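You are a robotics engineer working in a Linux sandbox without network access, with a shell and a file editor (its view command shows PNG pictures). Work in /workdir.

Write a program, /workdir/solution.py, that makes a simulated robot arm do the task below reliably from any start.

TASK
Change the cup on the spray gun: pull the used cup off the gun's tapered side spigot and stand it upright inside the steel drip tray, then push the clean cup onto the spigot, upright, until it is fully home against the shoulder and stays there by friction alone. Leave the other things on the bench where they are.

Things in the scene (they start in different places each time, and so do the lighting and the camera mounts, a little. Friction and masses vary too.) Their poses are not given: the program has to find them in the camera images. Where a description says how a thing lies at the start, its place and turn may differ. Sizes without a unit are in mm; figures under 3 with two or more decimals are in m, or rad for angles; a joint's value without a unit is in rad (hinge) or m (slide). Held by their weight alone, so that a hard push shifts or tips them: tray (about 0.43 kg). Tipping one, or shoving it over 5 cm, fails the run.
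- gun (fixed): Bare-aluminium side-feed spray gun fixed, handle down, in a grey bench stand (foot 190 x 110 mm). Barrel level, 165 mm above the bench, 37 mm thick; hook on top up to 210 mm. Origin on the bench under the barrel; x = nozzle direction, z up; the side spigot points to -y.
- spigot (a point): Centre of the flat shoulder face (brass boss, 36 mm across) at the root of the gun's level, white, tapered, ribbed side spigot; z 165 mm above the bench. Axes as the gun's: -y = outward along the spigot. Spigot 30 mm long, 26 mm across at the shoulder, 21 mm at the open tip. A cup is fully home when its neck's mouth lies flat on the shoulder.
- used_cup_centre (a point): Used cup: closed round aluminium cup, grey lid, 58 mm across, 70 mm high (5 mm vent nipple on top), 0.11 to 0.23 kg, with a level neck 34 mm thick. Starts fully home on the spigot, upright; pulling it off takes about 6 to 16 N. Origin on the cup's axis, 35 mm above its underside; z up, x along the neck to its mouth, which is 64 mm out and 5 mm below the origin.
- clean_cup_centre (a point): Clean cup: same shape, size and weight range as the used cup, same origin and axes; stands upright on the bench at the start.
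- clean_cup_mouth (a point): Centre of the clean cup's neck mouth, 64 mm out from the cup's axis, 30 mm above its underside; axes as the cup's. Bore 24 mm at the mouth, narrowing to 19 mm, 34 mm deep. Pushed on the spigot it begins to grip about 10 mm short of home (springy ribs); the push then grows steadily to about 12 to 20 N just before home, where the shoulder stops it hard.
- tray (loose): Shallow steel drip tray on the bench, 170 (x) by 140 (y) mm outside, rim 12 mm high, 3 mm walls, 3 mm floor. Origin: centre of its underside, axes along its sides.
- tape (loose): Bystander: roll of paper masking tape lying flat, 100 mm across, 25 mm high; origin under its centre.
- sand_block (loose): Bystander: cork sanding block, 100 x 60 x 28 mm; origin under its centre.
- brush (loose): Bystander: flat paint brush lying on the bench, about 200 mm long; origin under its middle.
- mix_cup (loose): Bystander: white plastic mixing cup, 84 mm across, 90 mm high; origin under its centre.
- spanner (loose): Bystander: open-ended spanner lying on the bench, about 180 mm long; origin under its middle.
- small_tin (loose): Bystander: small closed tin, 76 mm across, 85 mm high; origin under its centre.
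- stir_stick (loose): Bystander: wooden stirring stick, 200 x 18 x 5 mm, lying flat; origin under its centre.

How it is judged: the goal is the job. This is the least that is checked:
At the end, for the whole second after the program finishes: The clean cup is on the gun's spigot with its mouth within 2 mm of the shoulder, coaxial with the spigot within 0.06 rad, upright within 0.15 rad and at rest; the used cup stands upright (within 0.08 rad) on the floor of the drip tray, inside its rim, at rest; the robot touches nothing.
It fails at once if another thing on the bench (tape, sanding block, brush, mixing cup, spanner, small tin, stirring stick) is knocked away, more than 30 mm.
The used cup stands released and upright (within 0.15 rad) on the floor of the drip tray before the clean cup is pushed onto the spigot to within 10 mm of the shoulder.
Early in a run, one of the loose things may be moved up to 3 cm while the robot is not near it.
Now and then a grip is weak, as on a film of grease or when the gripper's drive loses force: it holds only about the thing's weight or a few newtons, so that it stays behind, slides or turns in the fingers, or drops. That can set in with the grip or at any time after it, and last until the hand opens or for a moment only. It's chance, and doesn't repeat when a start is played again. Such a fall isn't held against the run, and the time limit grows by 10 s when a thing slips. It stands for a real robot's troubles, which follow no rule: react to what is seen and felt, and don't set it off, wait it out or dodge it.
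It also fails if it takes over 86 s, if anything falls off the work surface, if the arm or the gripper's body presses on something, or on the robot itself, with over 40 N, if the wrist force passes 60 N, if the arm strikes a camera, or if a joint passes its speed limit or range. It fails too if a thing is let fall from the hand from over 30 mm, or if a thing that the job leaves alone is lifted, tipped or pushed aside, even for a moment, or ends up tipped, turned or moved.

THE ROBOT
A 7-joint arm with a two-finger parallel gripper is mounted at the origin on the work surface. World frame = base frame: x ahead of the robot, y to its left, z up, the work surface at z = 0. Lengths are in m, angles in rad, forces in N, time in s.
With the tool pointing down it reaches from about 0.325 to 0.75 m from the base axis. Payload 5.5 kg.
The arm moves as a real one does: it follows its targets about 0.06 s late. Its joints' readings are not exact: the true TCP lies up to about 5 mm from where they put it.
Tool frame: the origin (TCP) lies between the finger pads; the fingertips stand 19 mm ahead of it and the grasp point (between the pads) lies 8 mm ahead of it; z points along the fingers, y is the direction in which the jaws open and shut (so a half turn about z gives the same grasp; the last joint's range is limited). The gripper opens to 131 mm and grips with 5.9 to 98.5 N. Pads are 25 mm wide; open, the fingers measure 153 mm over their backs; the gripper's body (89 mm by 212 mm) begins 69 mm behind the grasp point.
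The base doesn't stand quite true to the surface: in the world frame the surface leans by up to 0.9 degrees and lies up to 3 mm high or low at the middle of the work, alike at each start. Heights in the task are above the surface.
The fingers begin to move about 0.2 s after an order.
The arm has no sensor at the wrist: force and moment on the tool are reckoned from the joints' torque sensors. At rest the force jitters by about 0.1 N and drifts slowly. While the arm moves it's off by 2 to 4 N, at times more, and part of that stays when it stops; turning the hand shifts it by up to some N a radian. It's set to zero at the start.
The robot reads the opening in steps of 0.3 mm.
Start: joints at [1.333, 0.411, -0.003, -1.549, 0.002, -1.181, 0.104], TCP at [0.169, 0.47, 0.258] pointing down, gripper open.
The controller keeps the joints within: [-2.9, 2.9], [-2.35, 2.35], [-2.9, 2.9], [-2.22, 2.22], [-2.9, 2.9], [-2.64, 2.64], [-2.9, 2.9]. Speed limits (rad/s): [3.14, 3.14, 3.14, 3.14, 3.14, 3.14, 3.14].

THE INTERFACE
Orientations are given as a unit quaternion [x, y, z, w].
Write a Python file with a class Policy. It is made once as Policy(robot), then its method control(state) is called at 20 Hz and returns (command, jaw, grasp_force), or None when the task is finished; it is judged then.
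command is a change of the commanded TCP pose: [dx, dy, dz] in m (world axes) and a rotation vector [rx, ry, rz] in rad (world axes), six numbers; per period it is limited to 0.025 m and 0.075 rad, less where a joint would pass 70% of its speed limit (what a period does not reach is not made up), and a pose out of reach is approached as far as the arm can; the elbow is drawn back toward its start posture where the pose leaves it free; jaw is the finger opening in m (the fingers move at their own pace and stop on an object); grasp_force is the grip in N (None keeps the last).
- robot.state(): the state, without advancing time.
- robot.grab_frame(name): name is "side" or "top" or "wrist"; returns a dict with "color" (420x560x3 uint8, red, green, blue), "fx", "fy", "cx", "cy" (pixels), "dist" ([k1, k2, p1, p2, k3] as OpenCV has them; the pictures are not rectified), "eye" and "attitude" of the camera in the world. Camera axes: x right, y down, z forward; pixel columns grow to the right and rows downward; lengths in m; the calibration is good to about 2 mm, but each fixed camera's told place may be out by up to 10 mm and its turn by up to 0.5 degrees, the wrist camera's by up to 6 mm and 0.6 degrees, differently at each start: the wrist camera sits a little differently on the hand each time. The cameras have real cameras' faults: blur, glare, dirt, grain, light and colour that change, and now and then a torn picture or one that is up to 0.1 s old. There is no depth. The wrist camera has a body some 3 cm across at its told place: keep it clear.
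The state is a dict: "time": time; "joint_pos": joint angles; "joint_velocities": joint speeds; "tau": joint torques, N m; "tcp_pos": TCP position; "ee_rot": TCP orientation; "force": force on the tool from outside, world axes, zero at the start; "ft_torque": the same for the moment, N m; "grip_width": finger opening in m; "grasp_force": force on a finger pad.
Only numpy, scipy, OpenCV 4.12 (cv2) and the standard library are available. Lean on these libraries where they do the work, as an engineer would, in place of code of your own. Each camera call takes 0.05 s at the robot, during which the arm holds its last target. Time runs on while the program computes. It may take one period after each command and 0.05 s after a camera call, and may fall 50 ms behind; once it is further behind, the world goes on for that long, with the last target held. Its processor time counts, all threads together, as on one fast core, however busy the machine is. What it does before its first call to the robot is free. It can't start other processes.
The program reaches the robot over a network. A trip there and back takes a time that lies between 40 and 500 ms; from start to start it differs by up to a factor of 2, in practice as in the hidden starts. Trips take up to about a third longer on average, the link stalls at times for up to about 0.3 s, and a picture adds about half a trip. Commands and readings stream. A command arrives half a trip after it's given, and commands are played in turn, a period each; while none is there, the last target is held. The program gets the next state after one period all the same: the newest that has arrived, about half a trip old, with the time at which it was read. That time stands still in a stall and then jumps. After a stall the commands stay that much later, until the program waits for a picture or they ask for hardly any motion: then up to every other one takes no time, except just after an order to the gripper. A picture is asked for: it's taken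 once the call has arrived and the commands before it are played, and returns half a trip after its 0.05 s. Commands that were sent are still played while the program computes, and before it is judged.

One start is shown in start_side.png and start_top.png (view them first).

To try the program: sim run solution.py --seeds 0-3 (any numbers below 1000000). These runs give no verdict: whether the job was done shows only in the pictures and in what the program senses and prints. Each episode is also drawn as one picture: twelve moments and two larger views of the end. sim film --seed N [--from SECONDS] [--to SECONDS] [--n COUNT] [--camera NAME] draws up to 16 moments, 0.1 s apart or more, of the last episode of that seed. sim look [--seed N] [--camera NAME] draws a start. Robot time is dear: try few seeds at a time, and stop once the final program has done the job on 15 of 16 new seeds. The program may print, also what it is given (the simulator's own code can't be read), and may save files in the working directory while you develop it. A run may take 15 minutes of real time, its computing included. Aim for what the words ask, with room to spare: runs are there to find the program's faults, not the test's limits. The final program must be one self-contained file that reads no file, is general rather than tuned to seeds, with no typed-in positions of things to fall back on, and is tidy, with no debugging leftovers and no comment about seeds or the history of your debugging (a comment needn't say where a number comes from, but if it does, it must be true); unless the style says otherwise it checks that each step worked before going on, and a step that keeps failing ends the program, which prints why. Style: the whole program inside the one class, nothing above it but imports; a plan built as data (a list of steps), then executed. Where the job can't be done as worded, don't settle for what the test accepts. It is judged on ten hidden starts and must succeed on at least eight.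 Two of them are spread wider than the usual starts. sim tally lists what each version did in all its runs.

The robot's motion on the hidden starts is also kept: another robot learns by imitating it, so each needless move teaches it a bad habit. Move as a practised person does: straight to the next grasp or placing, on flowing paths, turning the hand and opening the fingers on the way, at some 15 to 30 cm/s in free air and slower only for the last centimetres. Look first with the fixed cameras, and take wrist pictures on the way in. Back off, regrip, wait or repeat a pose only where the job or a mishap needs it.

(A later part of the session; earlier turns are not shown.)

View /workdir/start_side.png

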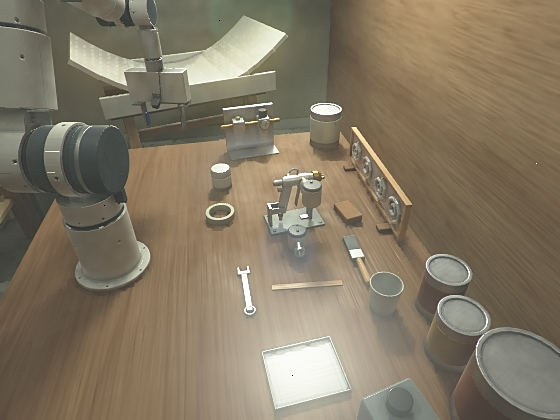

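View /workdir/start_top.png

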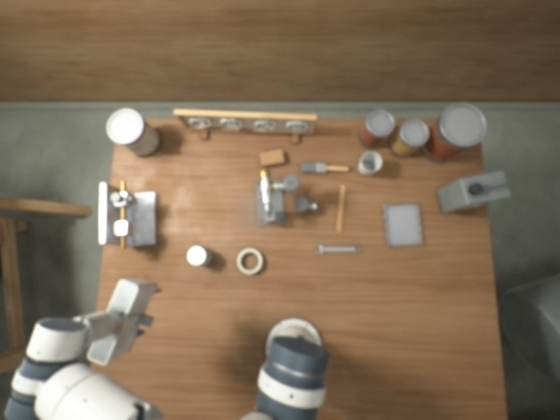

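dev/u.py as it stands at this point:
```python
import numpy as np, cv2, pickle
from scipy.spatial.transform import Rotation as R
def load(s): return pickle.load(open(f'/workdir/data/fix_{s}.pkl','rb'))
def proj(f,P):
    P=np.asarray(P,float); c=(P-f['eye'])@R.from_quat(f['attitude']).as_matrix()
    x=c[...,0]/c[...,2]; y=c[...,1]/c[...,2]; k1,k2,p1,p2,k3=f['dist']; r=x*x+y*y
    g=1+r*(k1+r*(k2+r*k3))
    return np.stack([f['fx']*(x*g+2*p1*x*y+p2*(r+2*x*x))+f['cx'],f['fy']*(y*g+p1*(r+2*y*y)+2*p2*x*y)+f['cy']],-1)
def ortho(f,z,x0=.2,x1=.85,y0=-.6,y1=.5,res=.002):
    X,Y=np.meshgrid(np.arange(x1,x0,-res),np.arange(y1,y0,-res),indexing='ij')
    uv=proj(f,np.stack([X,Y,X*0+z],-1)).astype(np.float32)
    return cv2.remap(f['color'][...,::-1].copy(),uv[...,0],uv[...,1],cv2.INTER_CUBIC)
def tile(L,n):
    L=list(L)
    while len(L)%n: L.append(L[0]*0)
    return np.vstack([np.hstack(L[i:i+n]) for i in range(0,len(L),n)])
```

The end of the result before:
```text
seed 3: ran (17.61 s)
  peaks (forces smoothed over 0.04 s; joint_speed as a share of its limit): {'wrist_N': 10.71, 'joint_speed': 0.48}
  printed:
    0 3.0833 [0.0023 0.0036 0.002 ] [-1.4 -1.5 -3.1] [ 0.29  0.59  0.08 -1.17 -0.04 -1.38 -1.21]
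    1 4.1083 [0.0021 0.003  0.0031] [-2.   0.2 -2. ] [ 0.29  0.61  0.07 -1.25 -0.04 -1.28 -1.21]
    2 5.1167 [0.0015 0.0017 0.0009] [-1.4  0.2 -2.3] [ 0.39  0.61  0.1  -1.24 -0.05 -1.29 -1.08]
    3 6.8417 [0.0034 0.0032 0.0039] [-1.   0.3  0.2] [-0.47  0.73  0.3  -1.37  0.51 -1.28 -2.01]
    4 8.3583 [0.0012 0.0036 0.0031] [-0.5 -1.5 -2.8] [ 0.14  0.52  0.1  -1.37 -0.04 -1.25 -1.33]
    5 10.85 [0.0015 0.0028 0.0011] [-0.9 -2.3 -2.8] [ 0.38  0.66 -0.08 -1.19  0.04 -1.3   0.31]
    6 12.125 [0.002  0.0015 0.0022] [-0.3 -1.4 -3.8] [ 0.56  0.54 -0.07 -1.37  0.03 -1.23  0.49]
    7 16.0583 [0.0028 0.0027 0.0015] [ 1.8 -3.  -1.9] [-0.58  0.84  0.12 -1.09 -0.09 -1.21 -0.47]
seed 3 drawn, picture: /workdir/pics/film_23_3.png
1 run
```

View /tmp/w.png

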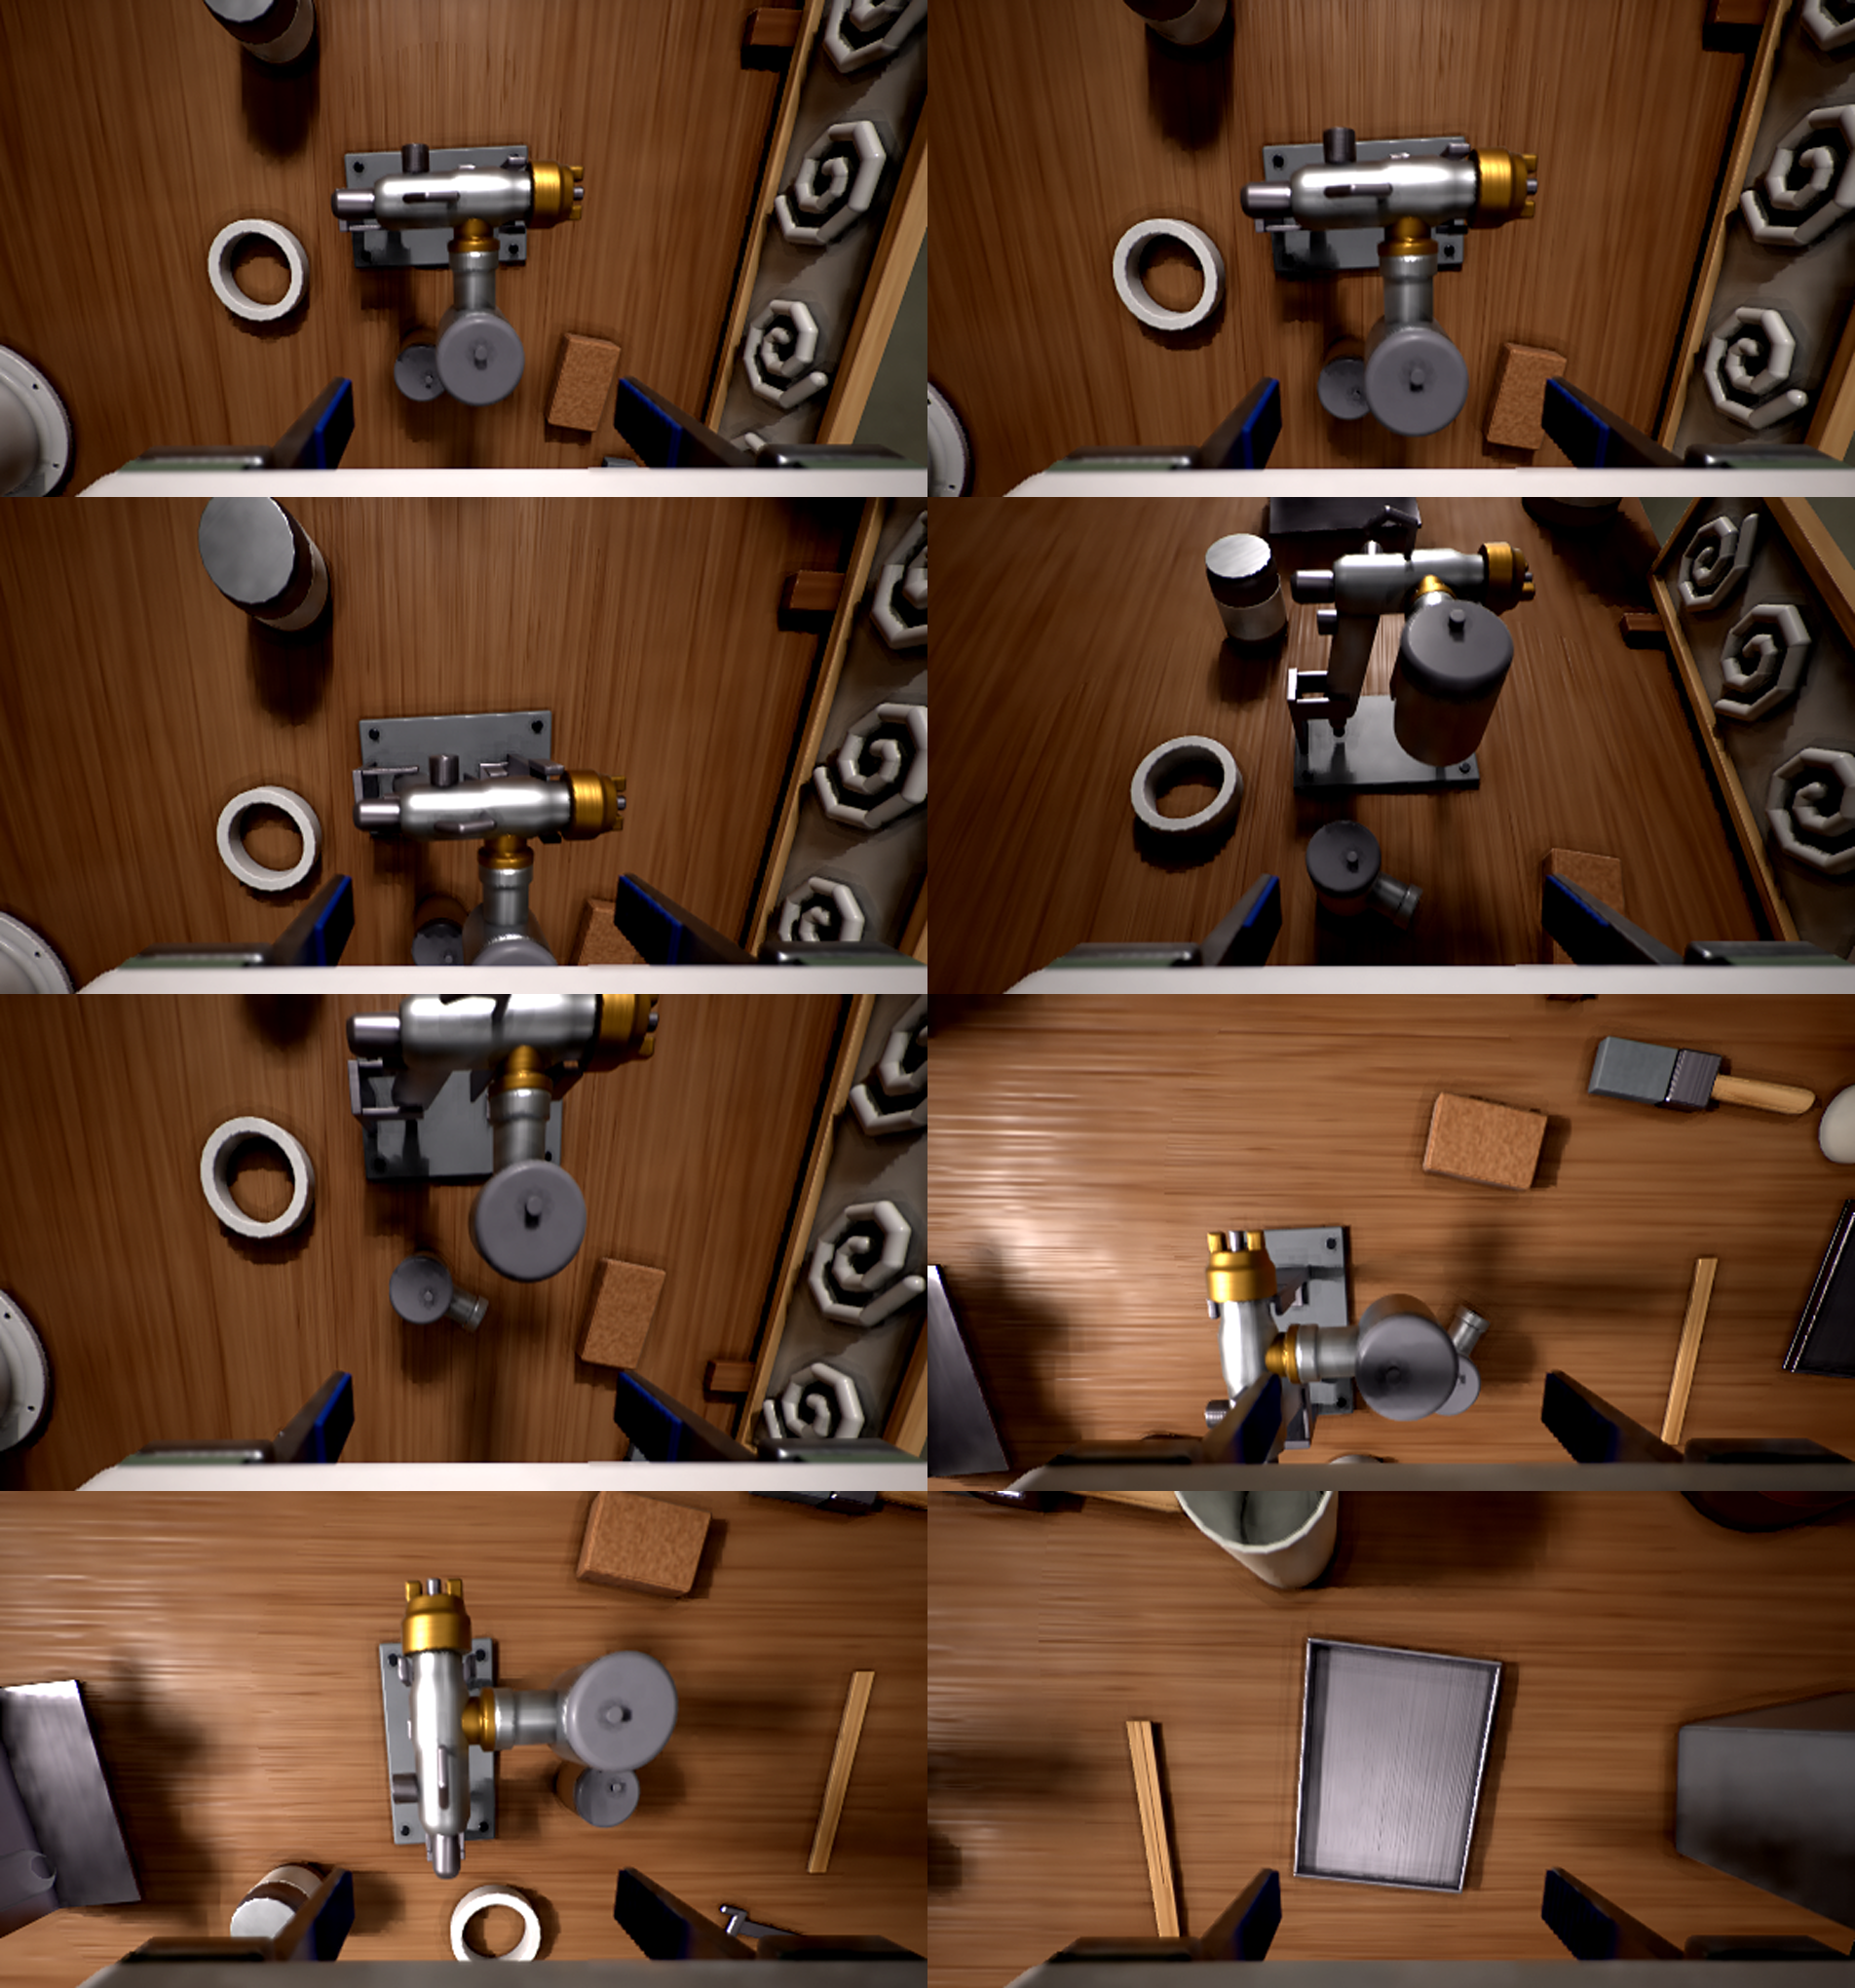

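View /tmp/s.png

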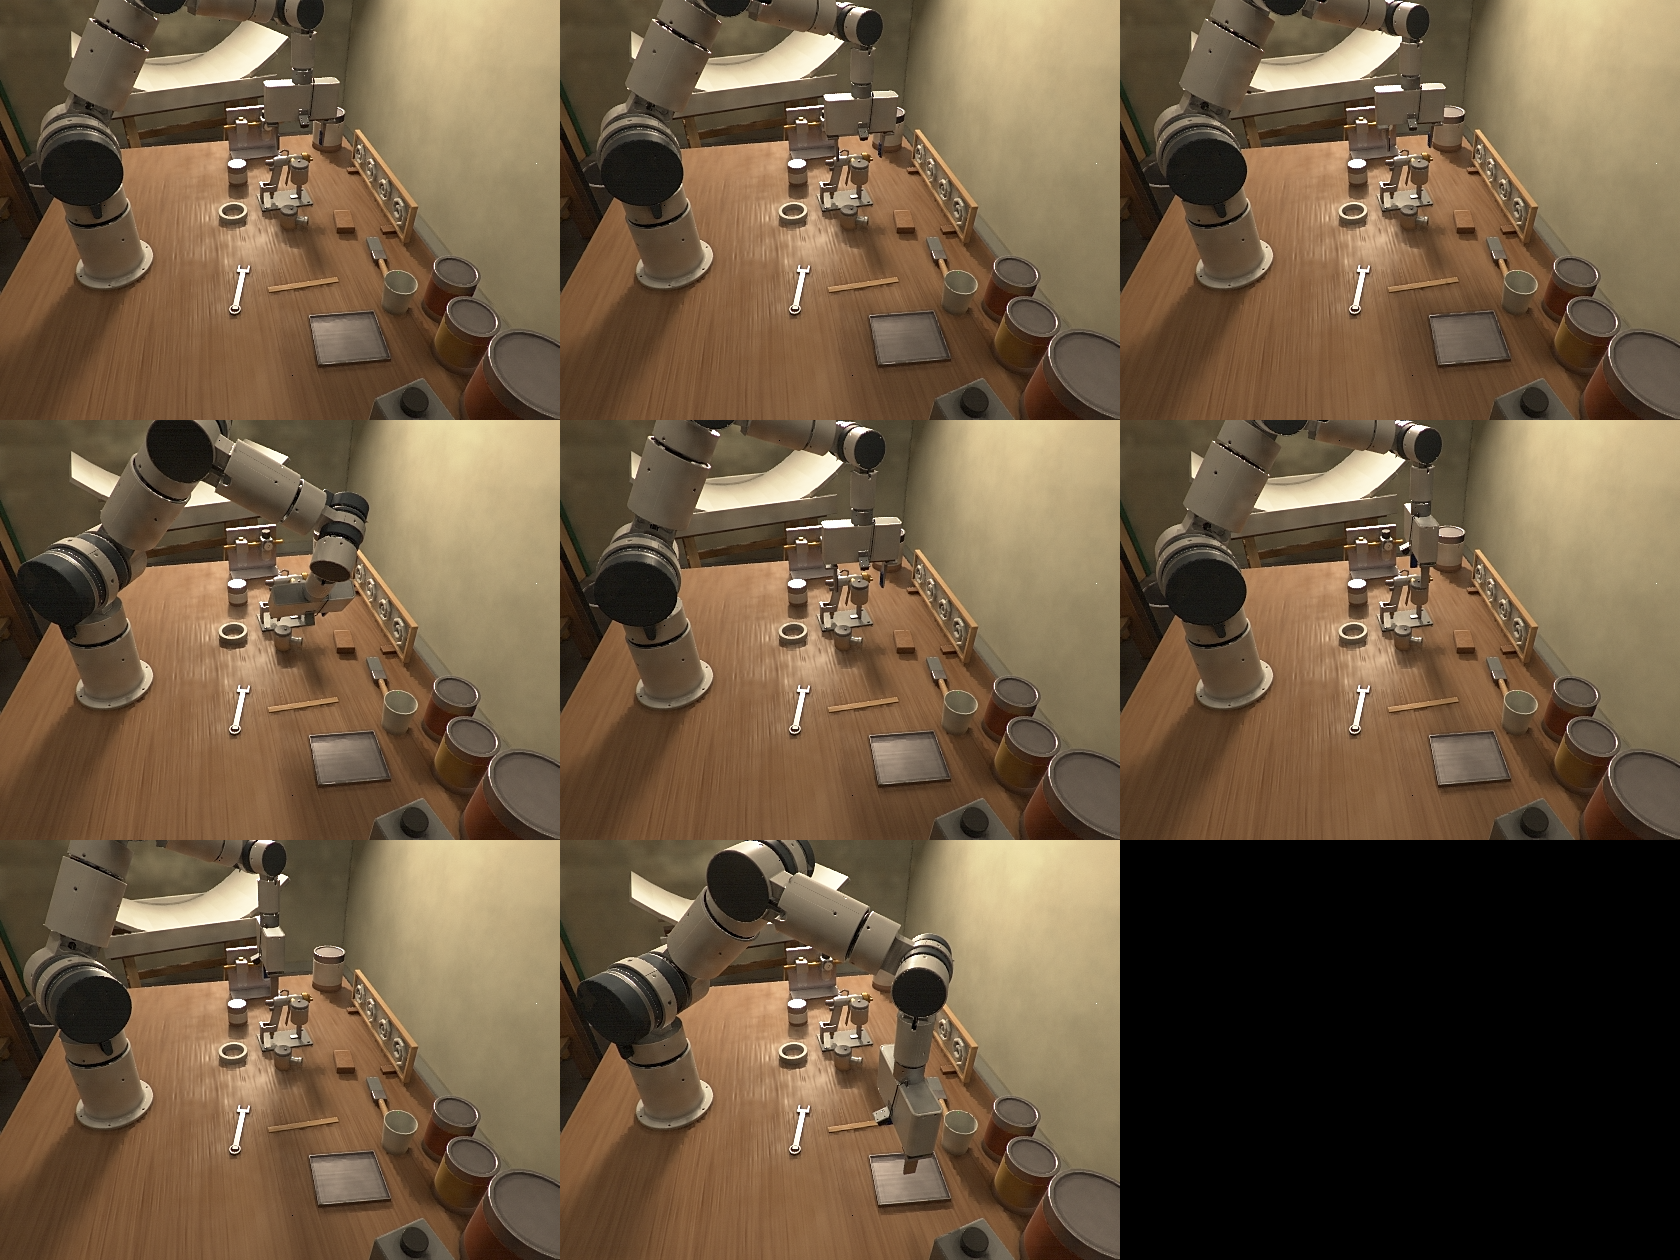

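```bash
cd /workdir/dev; cat >> u.py <<'E'
def gortho(f,z,o,yaw,xr,yr,res=.0004,grid=True,gamma=.6):
    X,Y=np.meshgrid(np.arange(xr[0],xr[1],res),np.arange(yr[1],yr[0],-res))
    c,s=np.cos(yaw),np.sin(yaw)
    uv=proj(f,np.stack([o[0]+c*X-s*Y,o[1]+s*X+c*Y,X*0+z],-1)).astype(np.float32)
    im=cv2.remap((255*(f['color'][...,::-1]/255.)**gamma).astype(np.uint8),uv[...,0],uv[...,1],cv2.INTER_CUBIC)
    if grid:
        for x in range(-300,300,10):
            for y in range(-300,300,10):
                p=(int(round((x/1e3-xr[0])/res)),int(round((yr[1]-y/1e3)/res)))
                big=x%50==0 and y%50==0
                cv2.circle(im,p,2 if big else 1,(0,0,255) if big else (0,255,0),-1)
                if big: cv2.putText(im,f'{x},{y}',p,0,.4,(255,255,0))
    return im
E
python3 -c "
from u import *
F,L=pickle.load(open('../data/survey.pkl','rb'))
cv2.imwrite('/tmp/w.png',tile([gortho(F[i],z,(.578,.205),.03,(-.14,.11),(-.11,.12)) for i,z in ((1,.165),(2,.165),(6,.165),(1,.2),(6,.2),(3,.165),(1,.008),(2,.008),(6,.008))],3))
for p,s in L[:90:2]: print(s['time'],((s['tcp_pos']-p)*1e3).round(1),s['force'].round(1),s['ft_torque'].round(2))
cv2.imwrite('/tmp/s.png',np.hstack([cv2.resize(F[7]['side']['color'][130:380,240:400,::-1],None,fx=5,fy=5,interpolation=cv2.INTER_CUBIC),cv2.resize(F[6]['side']['color'][20:270,200:360,::-1],None,fx=5,fy=5,interpolation=cv2.INTER_CUBIC)]))
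"
```

View /tmp/w.png

View /tmp/s.png

```text
0.0 [-0.4  0.3 -0. ] [0. 0. 0.] [-0. -0. -0.]
0.05 [-3.7  3.  -0.2] [-0.  -0.1  0.1] [-0.01 -0.01  0.01]
0.1583 [-10.3   8.1  -0.5] [-0.3  0.1 -0.1] [ 0.    0.01 -0.  ]
0.2583 [-17.9  15.1  -0.1] [-1.5  1.   0.3] [0.09 0.1  0.05]
0.35 [-23.5  22.1   1. ] [-0.4  0.7 -0. ] [0.06 0.04 0.01]
0.4333 [-30.   28.2   0.8] [-0.8  1.1 -0.7] [0.06 0.08 0.02]
0.5583 [-32.3  29.8   0.6] [-0.5 -1.7 -0.2] [-0.11  0.04 -0.03]
0.65 [-37.8  34.2   0.4] [-1.2 -1.6 -1.3] [-0.16  0.12  0.  ]
0.75 [-41.8  37.3   0.2] [-0.  -1.3 -3.3] [-0.21  0.08 -0.03]
0.8583 [-43.5  38.7   0.2] [-1.4 -0.8 -3.4] [-0.2   0.17  0.03]
0.9417 [-49.3  43.5  -0.1] [-0.8 -1.3 -3.9] [-0.23  0.13 -0.01]
1.05 [-49.4  44.3  -0.1] [ 0.  -0.9 -3.9] [-0.2   0.07 -0.03]
1.15 [-51.4  44.5  -1.3] [ 0.6 -0.  -3.4] [-0.12  0.01 -0.02]
1.2417 [-54.8  45.7  -0.7] [-1.2 -0.9 -1.6] [-0.14  0.11  0.03]
1.35 [-52.6  45.    1.7] [-0.8 -1.  -1. ] [-0.14  0.08  0.02]
1.45 [-52.4  44.5   1.7] [-0.2 -0.4 -2. ] [-0.12  0.08  0.01]
1.5583 [-49.   40.8   1.9] [-1.3 -1.2 -2.6] [-0.16  0.11  0.04]
1.6417 [-50.7  40.8   2.1] [-2.3 -0.7 -2.7] [-0.17  0.18  0.09]
1.7417 [-48.8  38.8   2.1] [-2.  -1.9 -1.6] [-0.19  0.18  0.08]
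1.8583 [-43.3  34.9   2.1] [-0.1 -2.1 -2.7] [-0.24  0.04 -0.02]
1.95 [-41.6  33.4   2.2] [-0.4 -2.6 -2.5] [-0.26  0.08  0.01]
2.05 [-37.7  30.    2.3] [-0.2 -1.9 -4.2] [-0.32  0.04 -0.01]
2.1583 [-31.6  25.2   2.6] [-0.9 -2.4 -2.8] [-0.3   0.08  0.02]
2.25 [-27.8  22.    2.7] [-1.8  0.2 -2.9] [-0.12  0.15  0.1 ]
2.3417 [-22.9  18.2   2.9] [-1.9 -0.6 -2.6] [-0.16  0.14  0.09]
2.45 [-15.3  12.1   3.2] [-0.9 -1.8 -3.9] [-0.28  0.09  0.04]
2.55 [-7.7  7.3  3.3] [-0.8 -1.7 -2.6] [-0.24  0.05  0.04]
2.65 [-1.5  3.9  2.6] [-1.4 -0.9 -2.8] [-0.19  0.1   0.08]
2.7583 [1.5 2.2 2.2] [-1.8 -1.3 -3.2] [-0.23  0.13  0.09]
2.8417 [1.6 2.8 4.6] [-1.8 -1.5 -2.6] [-0.22  0.14  0.06]
3.375 [ 2.4  3.3 17.8] [-1.3 -1.9 -2.9] [-0.25  0.11  0.04]
3.4833 [ 1.4  2.8 33.1] [-1.5 -2.  -1.3] [-0.25  0.19  0.01]
3.5917 [ 2.6  3.8 30.7] [-1.1 -1.1 -0.6] [-0.16  0.08  0.04]
3.6917 [ 1.5  4.2 13.2] [-2.6 -2.2 -4.7] [-0.29  0.2   0.07]
3.7833 [0.9 3.7 3.5] [-1.6 -0.6 -3.6] [-0.13  0.13  0.06]
3.8667 [ 2.3 -0.9  2.3] [-1.9 -0.5 -3.2] [-0.17  0.13  0.09]
4.4 [  8.8 -23.6   0.6] [-2.6 -0.3 -2.1] [-0.12  0.19  0.11]
4.4833 [ 16.1 -51.   -1.4] [-2.3 -1.4 -1.7] [-0.22  0.15  0.11]
4.6 [ 16.5 -52.5  -2.3] [-0.4 -5.6 -1.1] [-0.55  0.    0.03]
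4.6917 [  6.9 -21.9  -2.7] [-2.1  0.2 -2.9] [-0.06  0.2   0.05]
4.7917 [-0.4  3.3 -1.5] [-2.7  3.1 -1.7] [0.25 0.24 0.05]
4.8833 [ 0.   5.3 -0.2] [-1.9  1.6 -1.4] [0.05 0.13 0.1 ]
5.4083 [ 1.7 13.1  6.3] [-1.4  0.5 -3.1] [-0.1   0.12  0.07]
5.5083 [ 1.8 29.8 13.1] [-1.9  1.5 -3.7] [-0.01  0.18  0.04]
5.5917 [ 3.3 50.  21.3] [-0.1  3.6 -1.6] [0.16 0.01 0.05]
```

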